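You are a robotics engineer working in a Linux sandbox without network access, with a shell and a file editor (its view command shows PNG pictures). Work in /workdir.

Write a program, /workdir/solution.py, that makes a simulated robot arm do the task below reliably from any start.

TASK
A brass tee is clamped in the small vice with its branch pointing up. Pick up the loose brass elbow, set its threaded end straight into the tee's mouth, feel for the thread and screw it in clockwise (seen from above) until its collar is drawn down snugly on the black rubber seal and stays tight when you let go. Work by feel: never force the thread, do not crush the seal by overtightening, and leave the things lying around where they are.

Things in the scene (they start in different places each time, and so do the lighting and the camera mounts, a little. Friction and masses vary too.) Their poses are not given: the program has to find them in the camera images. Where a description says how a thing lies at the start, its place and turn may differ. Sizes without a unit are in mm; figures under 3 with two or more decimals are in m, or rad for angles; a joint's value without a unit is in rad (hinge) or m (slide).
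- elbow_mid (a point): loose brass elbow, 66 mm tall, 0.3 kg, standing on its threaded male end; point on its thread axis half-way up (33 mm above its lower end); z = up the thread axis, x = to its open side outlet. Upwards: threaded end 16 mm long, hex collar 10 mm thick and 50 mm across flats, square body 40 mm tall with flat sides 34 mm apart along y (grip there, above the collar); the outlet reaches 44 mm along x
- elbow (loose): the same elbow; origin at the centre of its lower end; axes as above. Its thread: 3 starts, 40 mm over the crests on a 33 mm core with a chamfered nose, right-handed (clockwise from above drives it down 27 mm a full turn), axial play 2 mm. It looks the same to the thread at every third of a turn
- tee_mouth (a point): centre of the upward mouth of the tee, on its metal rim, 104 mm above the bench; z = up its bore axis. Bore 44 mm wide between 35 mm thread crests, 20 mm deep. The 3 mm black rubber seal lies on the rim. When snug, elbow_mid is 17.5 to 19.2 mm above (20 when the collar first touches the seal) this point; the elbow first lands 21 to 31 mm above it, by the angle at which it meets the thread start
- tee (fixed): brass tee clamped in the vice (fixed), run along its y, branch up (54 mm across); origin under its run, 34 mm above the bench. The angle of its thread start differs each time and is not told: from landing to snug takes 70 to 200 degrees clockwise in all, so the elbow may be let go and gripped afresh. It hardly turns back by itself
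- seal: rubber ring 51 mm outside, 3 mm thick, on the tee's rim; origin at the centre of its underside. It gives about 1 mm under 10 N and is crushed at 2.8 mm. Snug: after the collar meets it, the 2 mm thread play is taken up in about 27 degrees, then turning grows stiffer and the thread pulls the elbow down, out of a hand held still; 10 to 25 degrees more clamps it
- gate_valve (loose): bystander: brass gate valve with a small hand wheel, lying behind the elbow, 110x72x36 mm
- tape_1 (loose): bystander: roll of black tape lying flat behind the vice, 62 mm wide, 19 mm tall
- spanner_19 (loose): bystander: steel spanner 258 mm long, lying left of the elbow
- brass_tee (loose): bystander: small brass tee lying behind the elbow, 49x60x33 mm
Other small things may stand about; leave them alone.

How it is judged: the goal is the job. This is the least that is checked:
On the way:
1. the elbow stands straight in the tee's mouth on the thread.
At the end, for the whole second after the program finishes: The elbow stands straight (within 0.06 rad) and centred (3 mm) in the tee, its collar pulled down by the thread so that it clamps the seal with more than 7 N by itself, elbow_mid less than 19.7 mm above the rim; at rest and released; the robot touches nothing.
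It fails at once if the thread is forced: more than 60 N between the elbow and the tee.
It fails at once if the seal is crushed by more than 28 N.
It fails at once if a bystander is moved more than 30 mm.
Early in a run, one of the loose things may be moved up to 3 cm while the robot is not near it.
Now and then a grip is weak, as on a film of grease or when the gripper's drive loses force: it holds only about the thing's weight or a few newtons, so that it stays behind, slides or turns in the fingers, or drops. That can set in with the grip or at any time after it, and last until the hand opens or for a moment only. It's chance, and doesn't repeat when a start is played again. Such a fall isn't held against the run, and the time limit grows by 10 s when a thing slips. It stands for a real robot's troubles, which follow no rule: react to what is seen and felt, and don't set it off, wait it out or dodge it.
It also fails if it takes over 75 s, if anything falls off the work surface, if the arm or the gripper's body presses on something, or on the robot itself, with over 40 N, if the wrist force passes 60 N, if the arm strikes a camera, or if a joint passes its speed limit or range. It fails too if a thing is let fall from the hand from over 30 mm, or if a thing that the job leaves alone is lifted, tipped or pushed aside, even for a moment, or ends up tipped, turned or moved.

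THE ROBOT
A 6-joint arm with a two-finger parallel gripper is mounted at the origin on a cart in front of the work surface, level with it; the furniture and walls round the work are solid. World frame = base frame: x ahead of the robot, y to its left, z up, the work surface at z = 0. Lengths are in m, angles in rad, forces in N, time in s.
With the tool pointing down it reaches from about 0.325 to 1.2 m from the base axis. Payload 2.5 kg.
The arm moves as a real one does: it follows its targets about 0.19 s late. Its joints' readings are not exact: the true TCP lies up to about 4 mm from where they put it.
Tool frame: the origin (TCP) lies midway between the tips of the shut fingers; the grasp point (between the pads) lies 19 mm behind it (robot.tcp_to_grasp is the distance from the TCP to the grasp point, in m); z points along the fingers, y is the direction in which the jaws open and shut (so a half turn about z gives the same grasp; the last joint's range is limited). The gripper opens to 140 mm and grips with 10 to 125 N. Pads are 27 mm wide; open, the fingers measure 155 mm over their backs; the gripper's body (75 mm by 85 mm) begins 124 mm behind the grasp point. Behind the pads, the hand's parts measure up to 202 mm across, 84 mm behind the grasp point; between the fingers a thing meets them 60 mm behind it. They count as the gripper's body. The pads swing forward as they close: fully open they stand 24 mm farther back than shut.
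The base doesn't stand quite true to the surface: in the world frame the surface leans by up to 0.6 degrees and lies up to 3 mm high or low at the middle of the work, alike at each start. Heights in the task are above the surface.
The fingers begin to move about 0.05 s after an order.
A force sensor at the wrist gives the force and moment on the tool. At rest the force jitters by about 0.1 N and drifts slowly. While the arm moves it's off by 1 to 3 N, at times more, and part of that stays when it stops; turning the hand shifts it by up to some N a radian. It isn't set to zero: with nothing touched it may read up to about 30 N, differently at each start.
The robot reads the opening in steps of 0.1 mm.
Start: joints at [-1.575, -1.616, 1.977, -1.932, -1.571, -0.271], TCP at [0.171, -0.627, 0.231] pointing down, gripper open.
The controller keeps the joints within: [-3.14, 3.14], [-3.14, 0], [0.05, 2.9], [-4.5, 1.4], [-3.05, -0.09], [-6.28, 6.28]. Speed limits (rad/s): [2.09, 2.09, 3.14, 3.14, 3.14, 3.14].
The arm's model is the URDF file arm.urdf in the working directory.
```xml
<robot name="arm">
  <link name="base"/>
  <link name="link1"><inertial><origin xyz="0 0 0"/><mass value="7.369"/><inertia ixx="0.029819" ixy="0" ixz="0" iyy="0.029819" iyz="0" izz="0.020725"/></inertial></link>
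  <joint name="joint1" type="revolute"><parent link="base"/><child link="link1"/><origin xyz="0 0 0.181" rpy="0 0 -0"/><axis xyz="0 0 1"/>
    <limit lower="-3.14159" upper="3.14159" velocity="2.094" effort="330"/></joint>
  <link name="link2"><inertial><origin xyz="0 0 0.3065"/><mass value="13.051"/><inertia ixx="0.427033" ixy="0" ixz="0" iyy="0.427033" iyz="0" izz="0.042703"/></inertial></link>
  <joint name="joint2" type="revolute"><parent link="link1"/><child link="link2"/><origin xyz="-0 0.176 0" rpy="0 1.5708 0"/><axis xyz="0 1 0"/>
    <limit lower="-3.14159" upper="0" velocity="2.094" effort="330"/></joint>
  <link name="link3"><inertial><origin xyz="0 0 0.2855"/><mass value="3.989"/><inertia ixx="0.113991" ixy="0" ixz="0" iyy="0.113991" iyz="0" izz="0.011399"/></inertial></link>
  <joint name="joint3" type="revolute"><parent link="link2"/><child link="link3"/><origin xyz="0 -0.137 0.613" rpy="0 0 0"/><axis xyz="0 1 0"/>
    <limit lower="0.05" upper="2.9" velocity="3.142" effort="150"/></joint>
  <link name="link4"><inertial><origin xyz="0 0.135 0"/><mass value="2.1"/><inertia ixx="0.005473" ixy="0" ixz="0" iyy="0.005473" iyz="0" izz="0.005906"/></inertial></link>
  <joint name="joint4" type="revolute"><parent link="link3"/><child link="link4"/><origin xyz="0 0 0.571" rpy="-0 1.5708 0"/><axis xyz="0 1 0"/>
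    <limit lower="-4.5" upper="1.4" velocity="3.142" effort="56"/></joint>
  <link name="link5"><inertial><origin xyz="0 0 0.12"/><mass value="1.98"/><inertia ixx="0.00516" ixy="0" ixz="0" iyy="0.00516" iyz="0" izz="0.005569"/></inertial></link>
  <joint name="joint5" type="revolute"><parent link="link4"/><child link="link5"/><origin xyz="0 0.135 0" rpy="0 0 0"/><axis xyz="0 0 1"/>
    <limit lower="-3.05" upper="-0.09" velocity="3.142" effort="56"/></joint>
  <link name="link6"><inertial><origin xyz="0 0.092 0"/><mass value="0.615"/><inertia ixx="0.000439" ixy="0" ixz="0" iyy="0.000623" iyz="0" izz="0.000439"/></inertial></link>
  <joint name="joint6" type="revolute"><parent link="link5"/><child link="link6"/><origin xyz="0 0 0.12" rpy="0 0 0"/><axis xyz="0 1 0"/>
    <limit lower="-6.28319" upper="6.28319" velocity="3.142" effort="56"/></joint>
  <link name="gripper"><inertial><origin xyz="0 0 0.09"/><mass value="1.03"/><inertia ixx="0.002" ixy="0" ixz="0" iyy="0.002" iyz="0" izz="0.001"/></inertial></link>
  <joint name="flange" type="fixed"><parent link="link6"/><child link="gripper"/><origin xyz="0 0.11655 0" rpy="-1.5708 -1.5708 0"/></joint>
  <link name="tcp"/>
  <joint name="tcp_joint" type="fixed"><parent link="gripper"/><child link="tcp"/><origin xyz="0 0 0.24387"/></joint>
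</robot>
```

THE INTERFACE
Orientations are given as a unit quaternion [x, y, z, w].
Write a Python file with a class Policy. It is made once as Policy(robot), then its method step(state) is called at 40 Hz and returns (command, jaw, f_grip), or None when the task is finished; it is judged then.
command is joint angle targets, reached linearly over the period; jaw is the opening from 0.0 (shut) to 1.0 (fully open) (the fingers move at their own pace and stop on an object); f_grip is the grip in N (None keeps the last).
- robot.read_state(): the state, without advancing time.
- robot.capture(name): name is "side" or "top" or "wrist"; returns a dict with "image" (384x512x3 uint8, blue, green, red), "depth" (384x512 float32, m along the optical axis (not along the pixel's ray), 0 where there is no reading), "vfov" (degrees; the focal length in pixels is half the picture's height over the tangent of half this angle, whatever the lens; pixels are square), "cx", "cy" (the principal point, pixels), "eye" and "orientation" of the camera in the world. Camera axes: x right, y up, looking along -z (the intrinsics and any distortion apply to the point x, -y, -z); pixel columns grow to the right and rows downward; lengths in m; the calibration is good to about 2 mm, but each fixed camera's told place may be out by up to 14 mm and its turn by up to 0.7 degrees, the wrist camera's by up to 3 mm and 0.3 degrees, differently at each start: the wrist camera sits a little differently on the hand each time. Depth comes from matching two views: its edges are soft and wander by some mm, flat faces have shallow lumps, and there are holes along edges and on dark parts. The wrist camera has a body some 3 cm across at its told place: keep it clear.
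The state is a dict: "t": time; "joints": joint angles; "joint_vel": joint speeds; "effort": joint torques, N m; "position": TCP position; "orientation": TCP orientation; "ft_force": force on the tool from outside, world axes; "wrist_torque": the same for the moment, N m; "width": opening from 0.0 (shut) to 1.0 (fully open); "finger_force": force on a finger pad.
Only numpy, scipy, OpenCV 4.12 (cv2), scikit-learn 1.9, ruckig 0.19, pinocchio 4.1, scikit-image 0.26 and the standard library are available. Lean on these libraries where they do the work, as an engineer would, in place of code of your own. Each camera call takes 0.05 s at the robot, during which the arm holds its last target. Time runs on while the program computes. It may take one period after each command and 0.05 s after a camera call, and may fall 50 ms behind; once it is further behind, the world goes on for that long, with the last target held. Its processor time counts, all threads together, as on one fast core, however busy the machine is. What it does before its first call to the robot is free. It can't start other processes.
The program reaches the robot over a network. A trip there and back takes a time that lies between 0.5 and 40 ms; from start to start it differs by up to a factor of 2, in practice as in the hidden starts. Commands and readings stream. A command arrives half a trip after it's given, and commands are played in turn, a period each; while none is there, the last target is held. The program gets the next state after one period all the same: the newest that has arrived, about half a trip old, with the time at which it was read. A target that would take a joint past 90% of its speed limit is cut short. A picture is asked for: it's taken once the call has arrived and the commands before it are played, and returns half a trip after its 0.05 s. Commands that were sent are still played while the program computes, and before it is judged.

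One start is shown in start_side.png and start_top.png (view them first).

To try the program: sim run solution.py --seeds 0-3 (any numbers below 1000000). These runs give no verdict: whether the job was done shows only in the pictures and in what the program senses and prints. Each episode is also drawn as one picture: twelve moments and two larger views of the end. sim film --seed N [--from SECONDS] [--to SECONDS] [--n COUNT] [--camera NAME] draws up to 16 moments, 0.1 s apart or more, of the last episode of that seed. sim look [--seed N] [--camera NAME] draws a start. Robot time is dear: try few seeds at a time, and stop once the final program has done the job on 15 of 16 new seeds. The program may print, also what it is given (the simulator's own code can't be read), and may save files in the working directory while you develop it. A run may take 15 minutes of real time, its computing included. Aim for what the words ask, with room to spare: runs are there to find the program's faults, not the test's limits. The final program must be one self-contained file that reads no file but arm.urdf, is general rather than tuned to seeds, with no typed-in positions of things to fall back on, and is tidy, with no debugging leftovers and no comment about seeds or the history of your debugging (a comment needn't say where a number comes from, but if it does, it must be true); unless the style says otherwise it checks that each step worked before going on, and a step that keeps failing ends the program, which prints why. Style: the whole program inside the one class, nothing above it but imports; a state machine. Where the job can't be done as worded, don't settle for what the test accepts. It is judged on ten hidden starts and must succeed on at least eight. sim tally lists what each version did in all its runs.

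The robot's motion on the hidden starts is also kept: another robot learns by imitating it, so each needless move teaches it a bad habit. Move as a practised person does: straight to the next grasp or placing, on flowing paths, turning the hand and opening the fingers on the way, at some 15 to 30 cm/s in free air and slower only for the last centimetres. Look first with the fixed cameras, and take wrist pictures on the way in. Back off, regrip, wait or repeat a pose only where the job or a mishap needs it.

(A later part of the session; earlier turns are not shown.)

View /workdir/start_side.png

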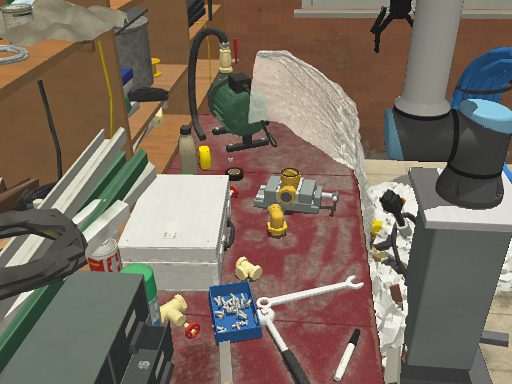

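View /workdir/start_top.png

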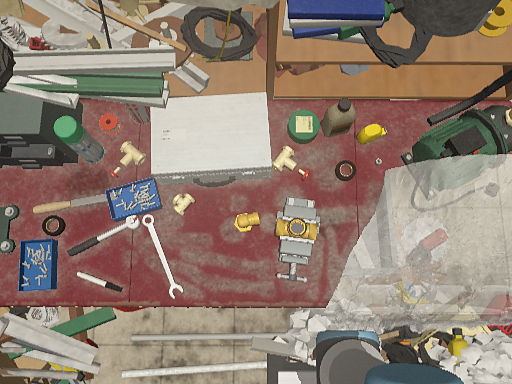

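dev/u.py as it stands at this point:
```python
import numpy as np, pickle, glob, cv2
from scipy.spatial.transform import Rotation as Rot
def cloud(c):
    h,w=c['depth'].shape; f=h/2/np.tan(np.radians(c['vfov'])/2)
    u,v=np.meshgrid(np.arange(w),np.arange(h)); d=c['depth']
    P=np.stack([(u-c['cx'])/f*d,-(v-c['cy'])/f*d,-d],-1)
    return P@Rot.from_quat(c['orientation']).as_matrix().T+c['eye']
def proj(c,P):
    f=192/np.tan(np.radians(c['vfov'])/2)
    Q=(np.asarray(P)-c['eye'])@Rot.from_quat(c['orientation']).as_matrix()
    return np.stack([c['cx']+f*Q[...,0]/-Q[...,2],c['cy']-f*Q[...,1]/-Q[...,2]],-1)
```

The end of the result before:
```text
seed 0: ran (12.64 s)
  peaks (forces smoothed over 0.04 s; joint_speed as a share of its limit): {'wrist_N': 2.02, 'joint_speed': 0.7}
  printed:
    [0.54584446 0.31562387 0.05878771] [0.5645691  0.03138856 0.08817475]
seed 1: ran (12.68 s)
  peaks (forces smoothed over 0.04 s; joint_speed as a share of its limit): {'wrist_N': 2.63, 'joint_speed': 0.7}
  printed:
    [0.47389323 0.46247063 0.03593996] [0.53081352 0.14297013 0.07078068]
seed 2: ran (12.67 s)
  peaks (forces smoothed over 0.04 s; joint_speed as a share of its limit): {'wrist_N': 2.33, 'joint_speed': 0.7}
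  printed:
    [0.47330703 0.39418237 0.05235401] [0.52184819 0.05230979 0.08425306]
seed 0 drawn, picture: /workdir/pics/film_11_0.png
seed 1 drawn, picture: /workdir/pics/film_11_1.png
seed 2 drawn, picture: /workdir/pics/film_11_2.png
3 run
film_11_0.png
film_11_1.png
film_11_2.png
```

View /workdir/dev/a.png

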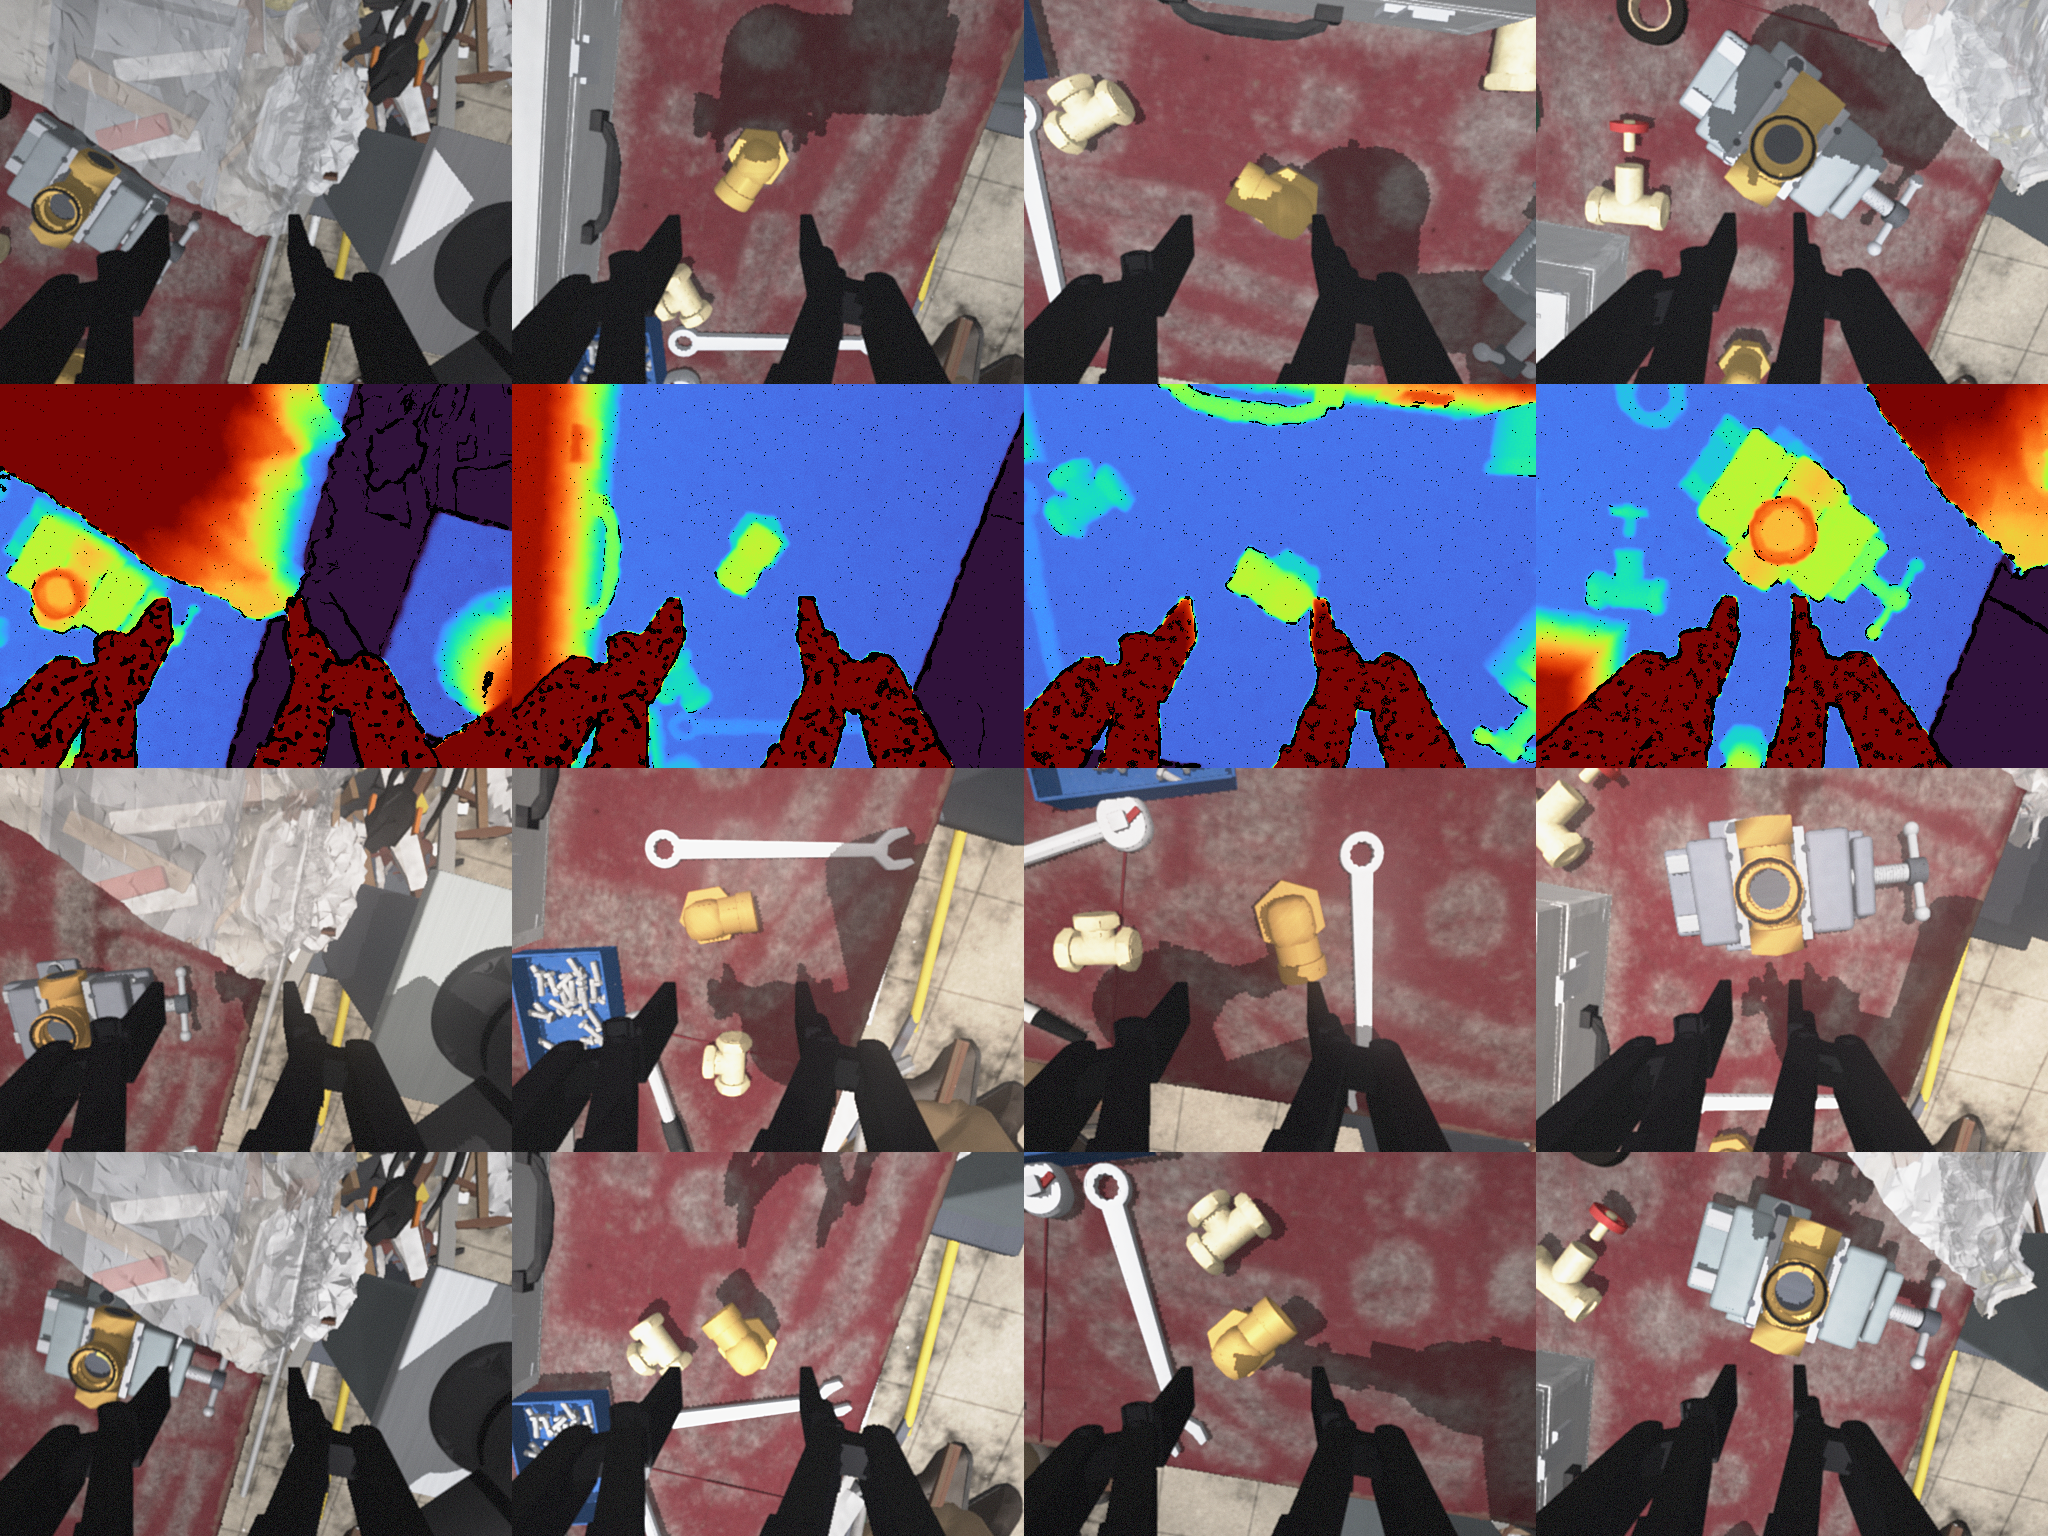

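```bash
cd /workdir/dev; cat > v4.py <<'E'
from u import *
rows=[]
for fn in sorted(glob.glob('w_*.pkl')):
    p,l=pickle.load(open(fn,'rb')); p=p[2:]; r=[]
    for i in (3,4,6,8):
        c=p[i];h=cv2.cvtColor(c['image'],cv2.COLOR_BGR2HSV)
        m=((h[...,0]>14)&(h[...,0]<27)&(h[...,1]>120)&(h[...,2]>60)).astype('u1')
        n,lb,s,ce=cv2.connectedComponentsWithStats(cv2.dilate(m,np.ones((7,7)))); k=1+s[1:,4].argmax()
        r.append(cv2.resize(cv2.getRectSubPix(c['image'],(125,125),tuple(np.round(ce[k]))),None,fx=4,fy=4,interpolation=cv2.INTER_CUBIC))
        print(np.percentile(h[(lb==k)&(m>0)],[2,20,50,80,98],axis=0).T.tolist())
    rows.append(np.hstack(r))
cv2.imwrite('a.png',np.vstack(rows))
E
python v4.py
```

View /workdir/dev/a.png

View /workdir/pics/film_11_0.png

```text
[[18.0, 19.0, 20.0, 21.0, 22.0], [121.0, 122.0, 123.0, 126.0, 129.0], [152.0, 180.0, 208.0, 224.0, 238.03999999999996]]
[[18.0, 20.0, 20.0, 21.0, 23.0], [121.0, 122.0, 124.0, 126.0, 130.0], [125.0, 140.0, 202.0, 224.0, 235.26]]
[[19.0, 20.0, 20.0, 21.0, 22.0], [121.0, 121.0, 122.0, 125.0, 129.0], [136.0, 145.0, 150.0, 197.80000000000018, 230.0]]
[[19.0, 20.0, 20.0, 21.0, 22.0], [121.0, 121.0, 123.0, 125.0, 128.0], [133.0, 143.0, 148.0, 184.60000000000014, 231.0]]
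[[21.0, 22.0, 25.0, 26.0, 26.0], [122.0, 127.0, 132.0, 137.0, 143.0], [191.3, 220.0, 237.0, 243.0, 246.0]]
[[15.0, 16.0, 18.0, 20.0, 22.0], [121.0, 123.0, 127.0, 132.0, 137.0], [162.88, 213.0, 231.0, 240.0, 244.1199999999999]]
[[15.0, 16.0, 17.0, 19.0, 20.0], [123.0, 127.0, 130.0, 134.0, 138.0], [130.0, 180.0, 225.0, 236.0, 240.0]]
[[15.0, 16.0, 17.0, 20.0, 21.0], [121.0, 122.0, 124.0, 128.0, 132.0], [173.82, 209.0, 230.0, 240.0, 244.0]]
[[23.0, 24.0, 25.0, 26.0, 26.0], [122.0, 138.0, 147.0, 154.0, 160.0], [146.28, 186.0, 225.0, 236.0, 242.0]]
[[23.0, 24.0, 25.0, 26.0, 26.0], [123.0, 138.0, 148.0, 155.0, 160.0], [146.16, 181.0, 224.0, 236.0, 242.0]]
[[17.0, 18.0, 19.0, 21.0, 23.0], [121.0, 126.0, 130.0, 134.0, 138.0], [115.0, 144.0, 214.0, 236.0, 243.0]]
[[17.0, 18.0, 19.0, 20.0, 23.0], [121.0, 125.0, 129.0, 132.0, 137.0], [115.0, 144.0, 165.0, 230.0, 243.0]]
```

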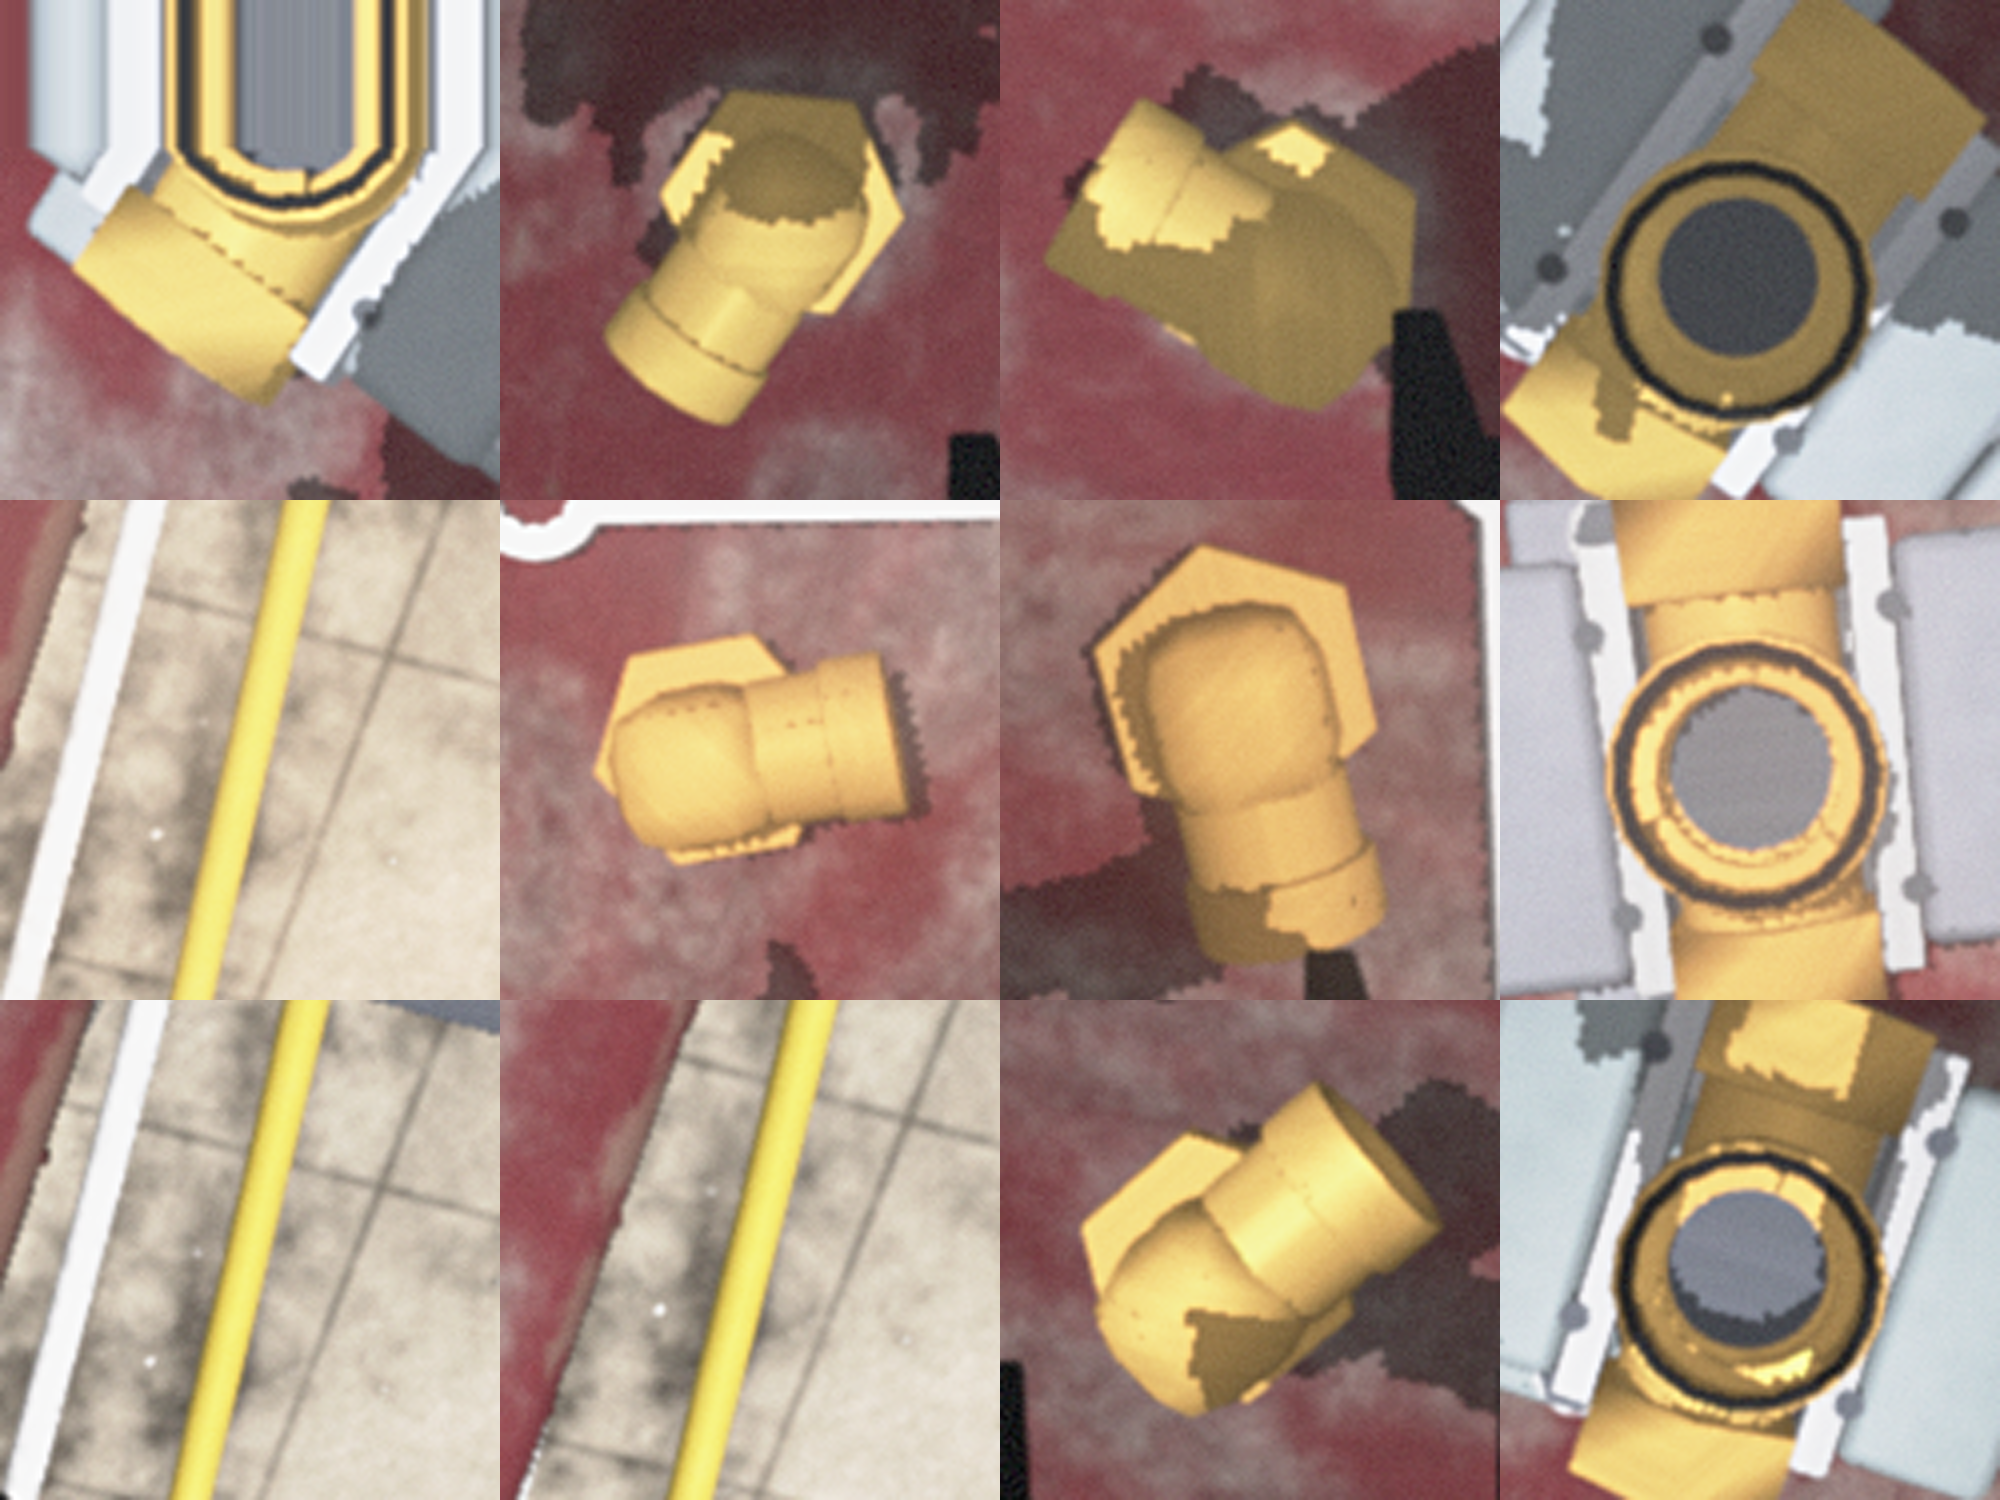

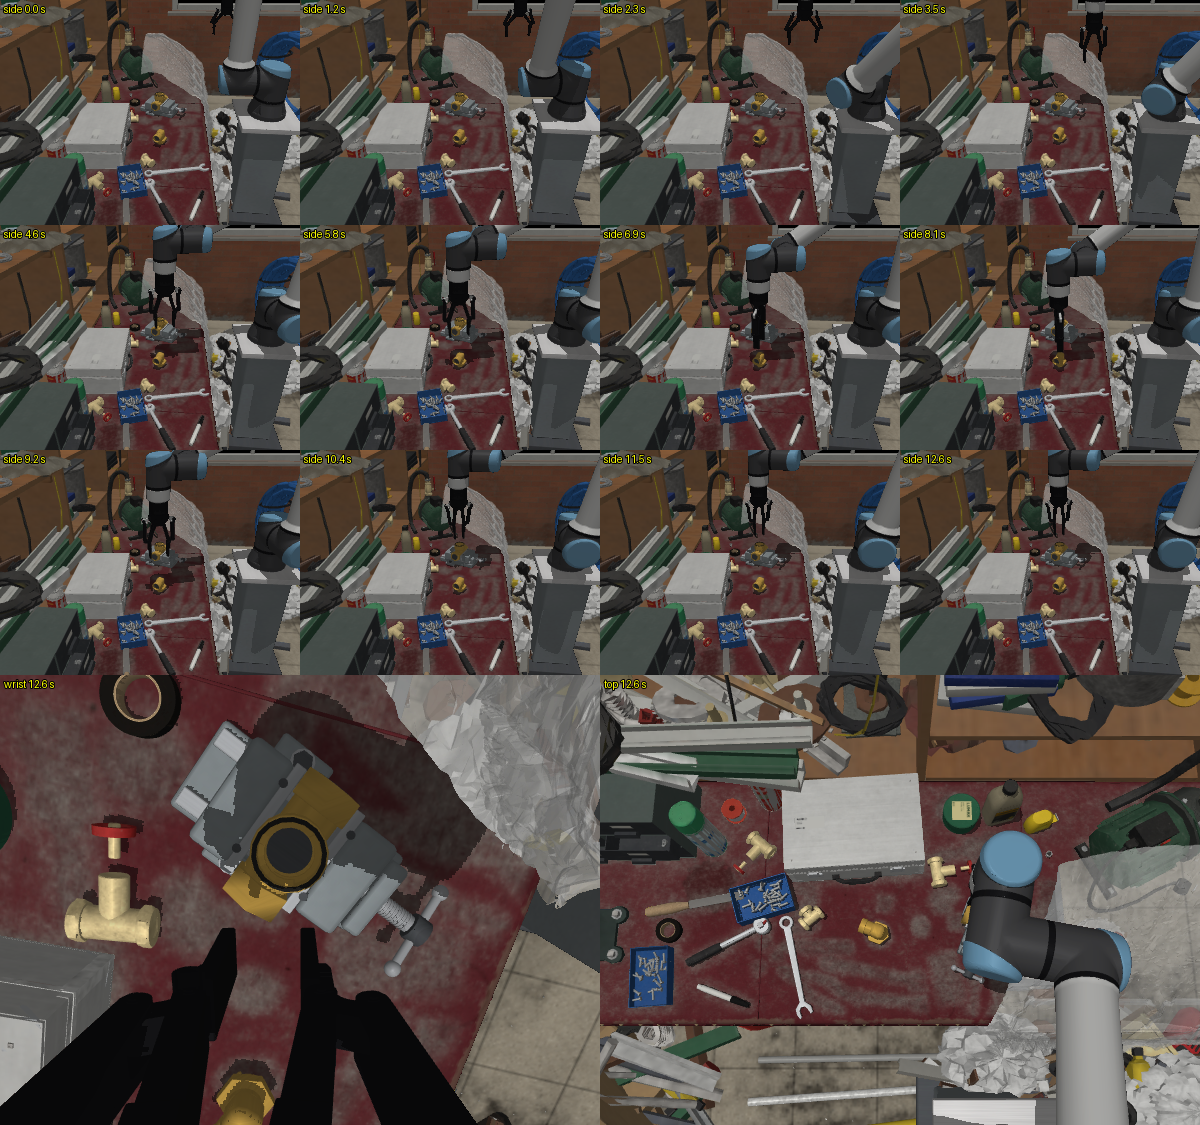

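```bash
cd /workdir/dev; cat > v5.py <<'E'
from u import *
def yel(im):
    f=im.astype('f4'); return (f[...,1]-f[...,0])/(f[...,2]+10)
rows=[]
for fn in sorted(glob.glob('w_*.pkl')):
    p,l=pickle.load(open(fn,'rb'))
    r=[]
    for i in (0,1,6,10):
        y=yel(p[i]['image']); r.append(cv2.applyColorMap(np.clip(y/.6*255,0,255).astype('u1'),cv2.COLORMAP_TURBO))
    rows.append(np.hstack(r))
bar=cv2.applyColorMap(np.tile(np.linspace(0,255,2048).astype('u1'),(30,1)),cv2.COLORMAP_TURBO)
for v in np.arange(0,.6,.05): cv2.putText(bar,'%.2f'%v,(int(v/.6*2048),20),0,.6,(255,255,255))
cv2.imwrite('a.png',np.vstack(rows+[bar]))
E
python v5.py
cat > shape.py <<'E'
from u import *
from scipy.optimize import least_squares
from skimage.measure import find_contours
def yel(im):
    f=im.astype('f4'); return (f[...,1]-f[...,0])/(f[...,2]+10)
def parts(s):
    a,rv,rt,ro,rl,xl,zo,xe,top,hx=s
    t=np.arange(24)*np.pi/12; h=np.arange(6)*np.pi/3
    hexa=np.array([[hx*np.cos(k),hx*np.sin(k),z] for k in h for z in(16,26)])
    thr=np.array([[18*np.cos(k),18*np.sin(k),z] for k in t for z in(2,16)])
    sq=lambda v,e: np.sign(v)*abs(v)**e
    body=[[a*sq(np.cos(k),rv)*c,a*sq(np.sin(k),rv)*c,z] for k in t for c,z in [(1,26)]+[(np.cos(e)**rv,top-rt+rt*np.sin(e)**rv) for e in np.linspace(0,1.5,6)]]
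    cyl=lambda r,x0,x1: np.array([[x,r*np.cos(k),zo+r*np.sin(k)] for k in t for x in(x0,x1)])
    return [np.array(p)/1000 for p in(hexa,thr,body,cyl(ro,0,xl),cyl(rl,xl,xe))]
def sil(c,ps,R,t,pts):
    D=[]
    for p in ps:
        uv=proj(c,p@R.T+t); H=uv[cv2.convexHull(uv.astype('f4'),returnPoints=False)[:,0]]
        e=np.roll(H,-1,0)-H; n=np.c_[e[:,1],-e[:,0]]/np.linalg.norm(e,axis=1)[:,None]
        D.append((pts@n.T-(H*n).sum(1)).max(1))
    return np.min(D,0)
V=[]
for fn in sorted(glob.glob('w_*.pkl')):
    p,l=pickle.load(open(fn,'rb')); p=p[2:]
    for i in (4,5,6):
        c=p[i]; P=cloud(c); y=yel(c['image']); ok=c['depth']>0
        zb=np.median(P[ok&(abs(P[...,2])<.012)&(np.linalg.norm(P[...,:2]-c['st']['position'][:2],axis=-1)<.09)][:,2])
        m=(y>.17)&(c['image'][...,2]>60)&(abs(P[...,2]-.04)<.06)
        hi=m&(P[...,2]>.05)&(np.linalg.norm(P[...,:2]-c['st']['position'][:2],axis=-1)<.06); Q=P[hi]; ce=Q.mean(0)
        ys=np.where(c['image'][...,2]>55,y,0)
        C=np.vstack(find_contours(ys,.55*np.median(y[hi])))[:,::-1]
        dark=cv2.dilate((cv2.blur(c['image'][...,2],(3,3))<45).astype('u1'),np.ones((5,5)))
        near=cv2.dilate(((y>.17)&(P[...,2]>.012)&(np.linalg.norm(P[...,:2]-ce[:2],axis=-1)<.047)).astype('u1'),np.ones((5,5)))
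        I=np.round(C).astype(int); C=C[(dark[I[:,1],I[:,0]]==0)&(near[I[:,1],I[:,0]]>0)]
        s0=[17,.6,15,15.5,17,33,49,44,66,28.87]; ps=parts(s0)
        f=lambda x: sil(c,ps,Rot.from_euler('z',x[2]).as_matrix(),np.r_[x[:2],zb],C)
        r=min((least_squares(f,[ce[0]-.014*np.cos(a),ce[1]-.014*np.sin(a),a],loss='cauchy',x_scale=[.001,.001,.03]) for a in np.arange(8)*np.pi/4),key=lambda r:r.cost)
        print(np.round(r.x*[1e3,1e3,57.3],2),round(zb*1e3,2),round(np.percentile(Q[:,2],97)*1e3-zb*1e3,1),np.median(abs(r.fun)),len(C)); V.append((c,C,zb,r.x))
def F(x):
    ps=parts(x[:10]); return np.concatenate([sil(c,ps,Rot.from_euler('z',p[2]).as_matrix(),np.r_[p[:2],zb],C) for (c,C,zb,_),p in zip(V,x[10:].reshape(-1,3))])
r=least_squares(F,np.r_[s0,np.concatenate([v[3] for v in V])],loss='cauchy',f_scale=.5,x_scale='jac',max_nfev=40)
print(r.x[:10].round(2),np.median(abs(r.fun))); print((r.x[10:].reshape(-1,3)*[1e3,1e3,57.3]).round(2))
ims=[]
for (c,C,zb,_),p in zip(V,r.x[10:].reshape(-1,3)):
    im=cv2.resize(c['image'],None,fx=4,fy=4,interpolation=cv2.INTER_CUBIC)
    for q in parts(r.x[:10]):
        uv=proj(c,q@Rot.from_euler('z',p[2]).as_matrix().T+np.r_[p[:2],zb]); cv2.polylines(im,[cv2.convexHull((uv*4+1.5).astype('i4'))],True,(255,0,0))
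    for q in C: cv2.circle(im,tuple((q*4+1.5).astype(int)),1,(0,255,0))
    ims.append(cv2.getRectSubPix(im,(480,480),tuple(np.median(C,0)*4)))
cv2.imwrite('b.png',np.vstack([np.hstack(ims[i:i+3]) for i in(0,3,6)]))
E
python shape.py
```

View /workdir/dev/a.png

View /workdir/dev/b.png

```text
[542.97 294.77  70.05] 1.64 66.1 0.3910017459371602 333
[542.34 294.22  70.35] 1.65 66.1 0.2954962241531405 333
[542.47 292.29  70.07] 1.64 66.2 0.27869945245514405 346
[518.43 445.82 205.47] -0.25 66.9 0.3595632860882745 287
[517.27 446.07 205.61] -0.19 66.8 0.40445085278071247 311
[514.91 445.21 204.91] -0.08 67.0 0.6833175747477185 383
[471.36 411.48 322.85] 1.48 66.1 0.22459141065116484 312
[471.1  410.7  323.09] 1.43 66.2 0.37466563566346167 359
[471.71 408.59 -38.15] 1.26 66.2 0.30213215490355694 364
[17.    0.6  15.02 15.53 17.02 21.83 48.99 44.01 65.99 28.88] 0.3253336753600099
[[542.96 294.77  70.04]
 [542.35 294.22  70.33]
 [542.47 292.29  70.07]
 [518.43 445.82 205.48]
 [517.27 446.07 205.6 ]
 [514.92 445.22 204.91]
 [471.36 411.48 322.84]
 [471.1  410.7  323.08]
 [471.71 408.59 -38.13]]
```

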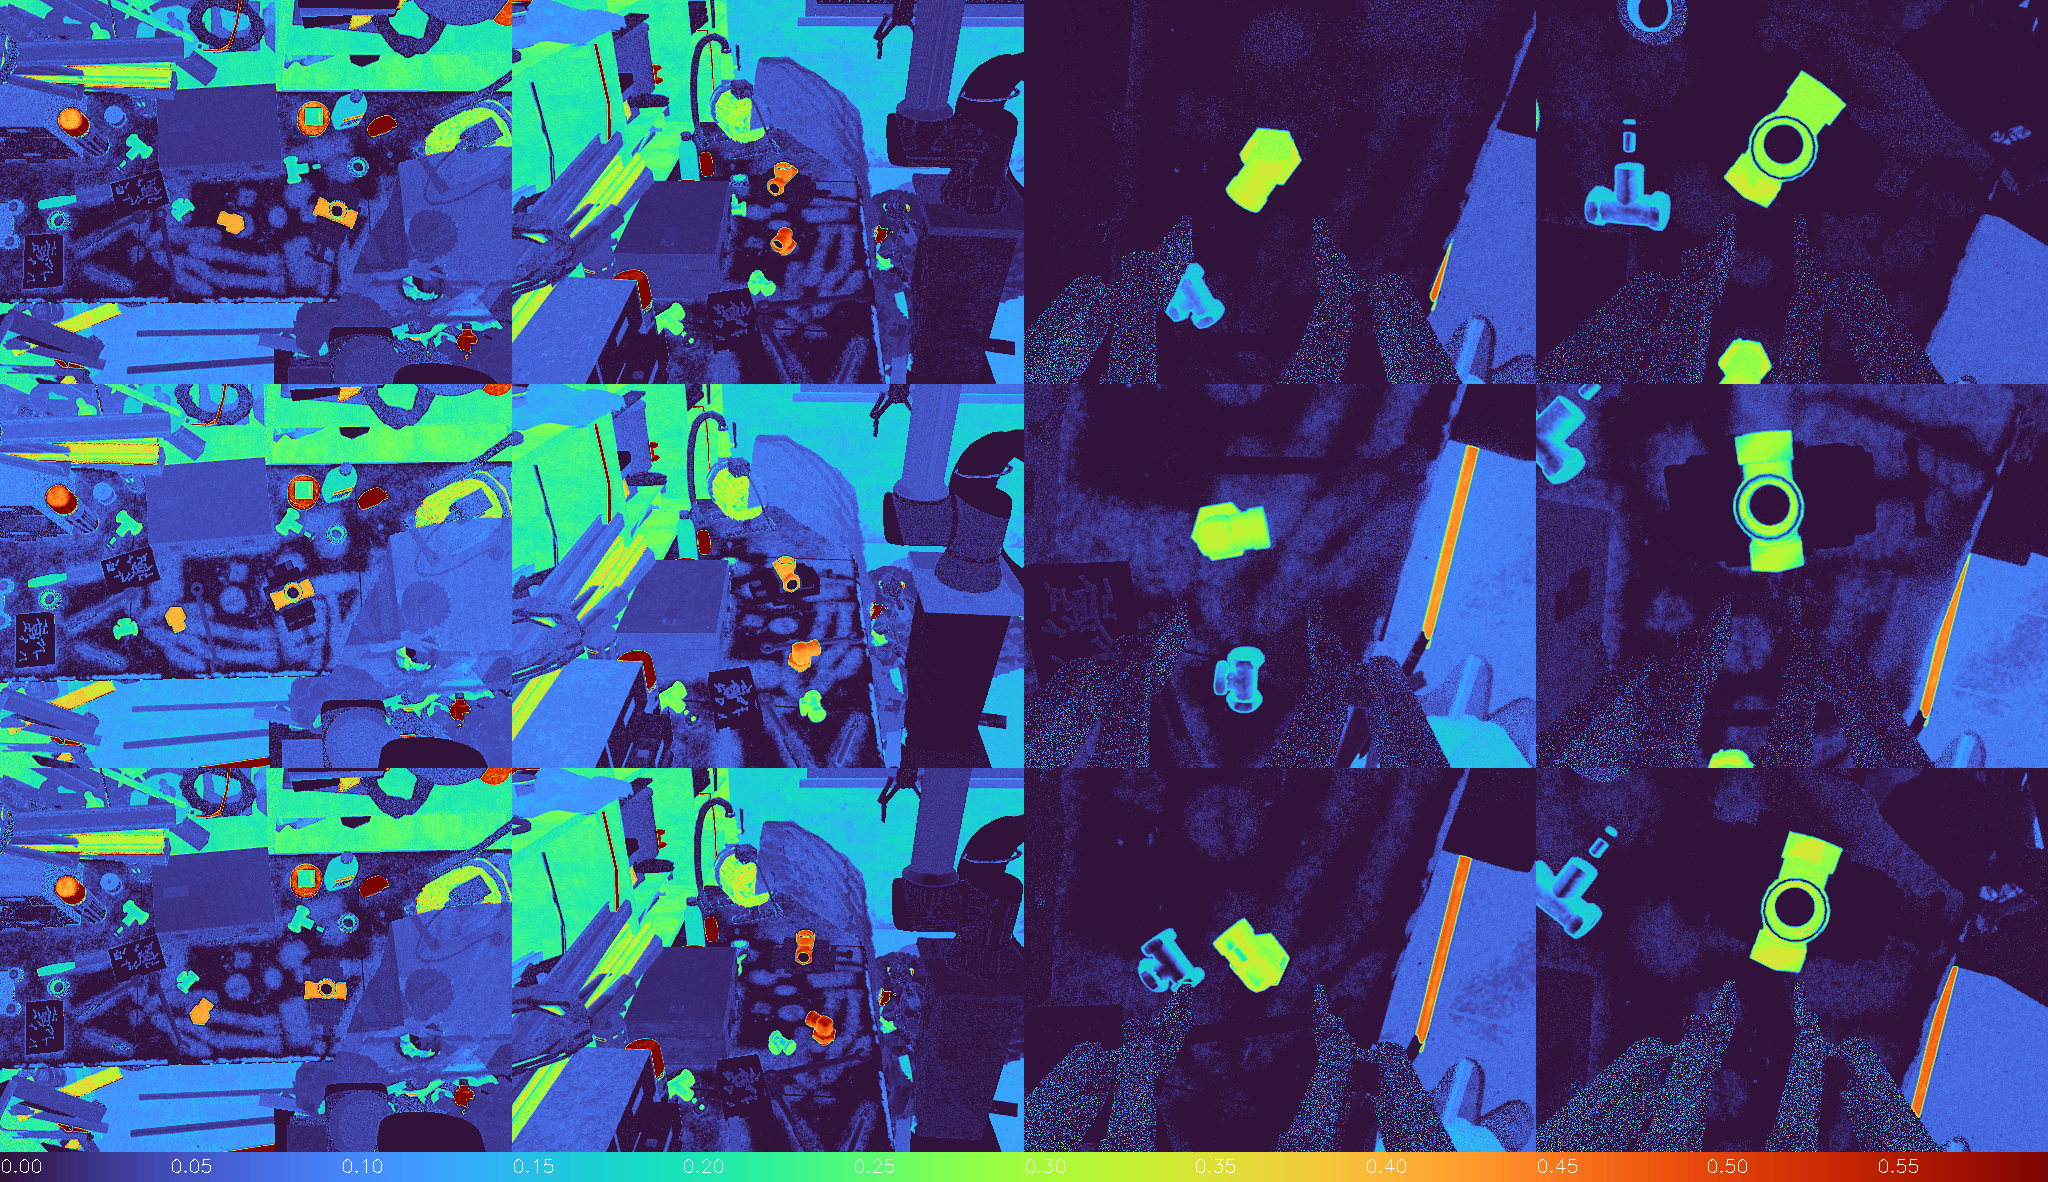

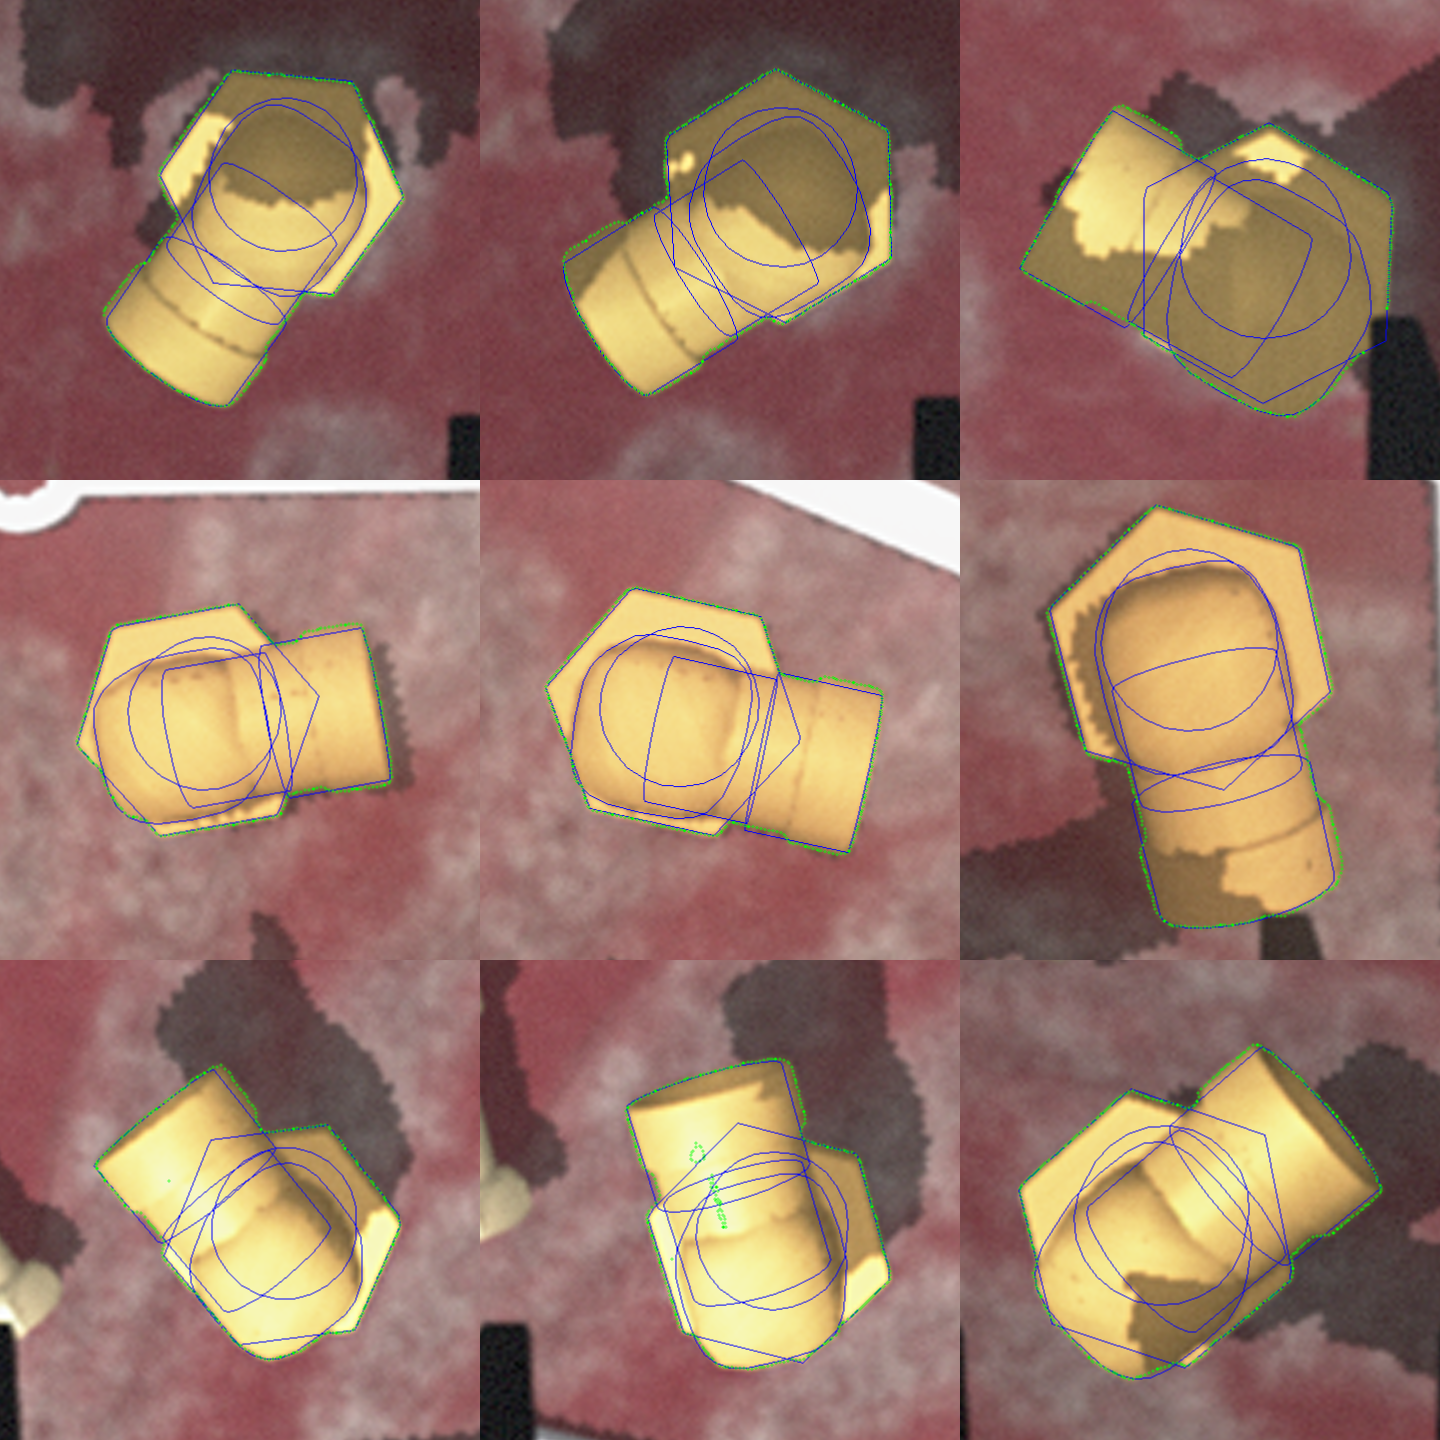

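```bash
cd /workdir/dev; python - <<'E'
s=open('shape.py').read()
s=s.replace("V.append((c,C,zb,r.x))","V.append((c,C,zb,r.x)); c['Q']=P[(cv2.erode((m&(near>0)).astype('u1'),np.ones((9,9)))>0)&ok][::8]")
i=s.index('def F(x)'); j=s.index('ims=[]')
s=s[:i]+'''
from scipy.spatial import ConvexHull
def F(x):
    ps=parts(x[:10]); E=[ConvexHull(p).equations for p in ps]; o=[];o2=[]
    for (c,C,zb,_),p in zip(V,x[10:].reshape(-1,4)):
        R=Rot.from_euler('z',p[2]/57.3).as_matrix(); t=np.r_[p[:2]/1e3,zb+p[3]/1e3]
        o.append(sil(c,ps,R,t,C)); L=(c['Q']-t)@R
        o2.append(700*np.min([(L@e[:,:3].T+e[:,3]).max(1) for e in E],0))
    F.o=np.concatenate(o);F.o2=np.concatenate(o2)
    return np.concatenate(o+o2)
s0=[17,.6,15,16.5,18,33,49,44,66,28.87]
x0=np.r_[s0,np.concatenate([np.r_[v[3]*[1e3,1e3,57.3],0] for v in V])]
r=least_squares(lambda d:F(x0+d-1),np.ones(len(x0)),loss='cauchy',f_scale=.5,diff_step=.02,max_nfev=30); x=x0+r.x-1; F(x)
print(x[:10].round(2),np.median(abs(F.o)),np.median(abs(F.o2))/.7); print(x[10:].reshape(-1,4).round(2))
'''
open('shape2.py','w').write(s)
E
time python shape2.py | tail -11
```

```text
[471.71 408.59 -38.15] 1.26 66.2 0.30213215490355694 364
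[17.21  0.65 15.73 16.59 18.26 30.71 46.42 43.99 65.98 29.16] 0.17229214772675006 0.5091978749311236
[[ 5.4308e+02  2.9501e+02  7.0010e+01  0.0000e+00]
 [ 5.4240e+02  2.9451e+02  6.9930e+01 -1.4000e-01]
 [ 5.4217e+02  2.9231e+02  6.9460e+01 -1.7000e-01]
 [ 5.1840e+02  4.4589e+02  2.0558e+02  2.5000e-01]
 [ 5.1719e+02  4.4604e+02  2.0555e+02  3.3000e-01]
 [ 5.1475e+02  4.4507e+02  2.0556e+02  3.5000e-01]
 [ 4.7141e+02  4.1177e+02  3.2217e+02 -3.2000e-01]
 [ 4.7094e+02  4.1099e+02  3.2250e+02 -2.4000e-01]
 [ 4.7130e+02  4.0870e+02 -3.7870e+01 -3.8000e-01]]

real	0m15.477s
user	0m19.994s
sys	0m0.244s
```

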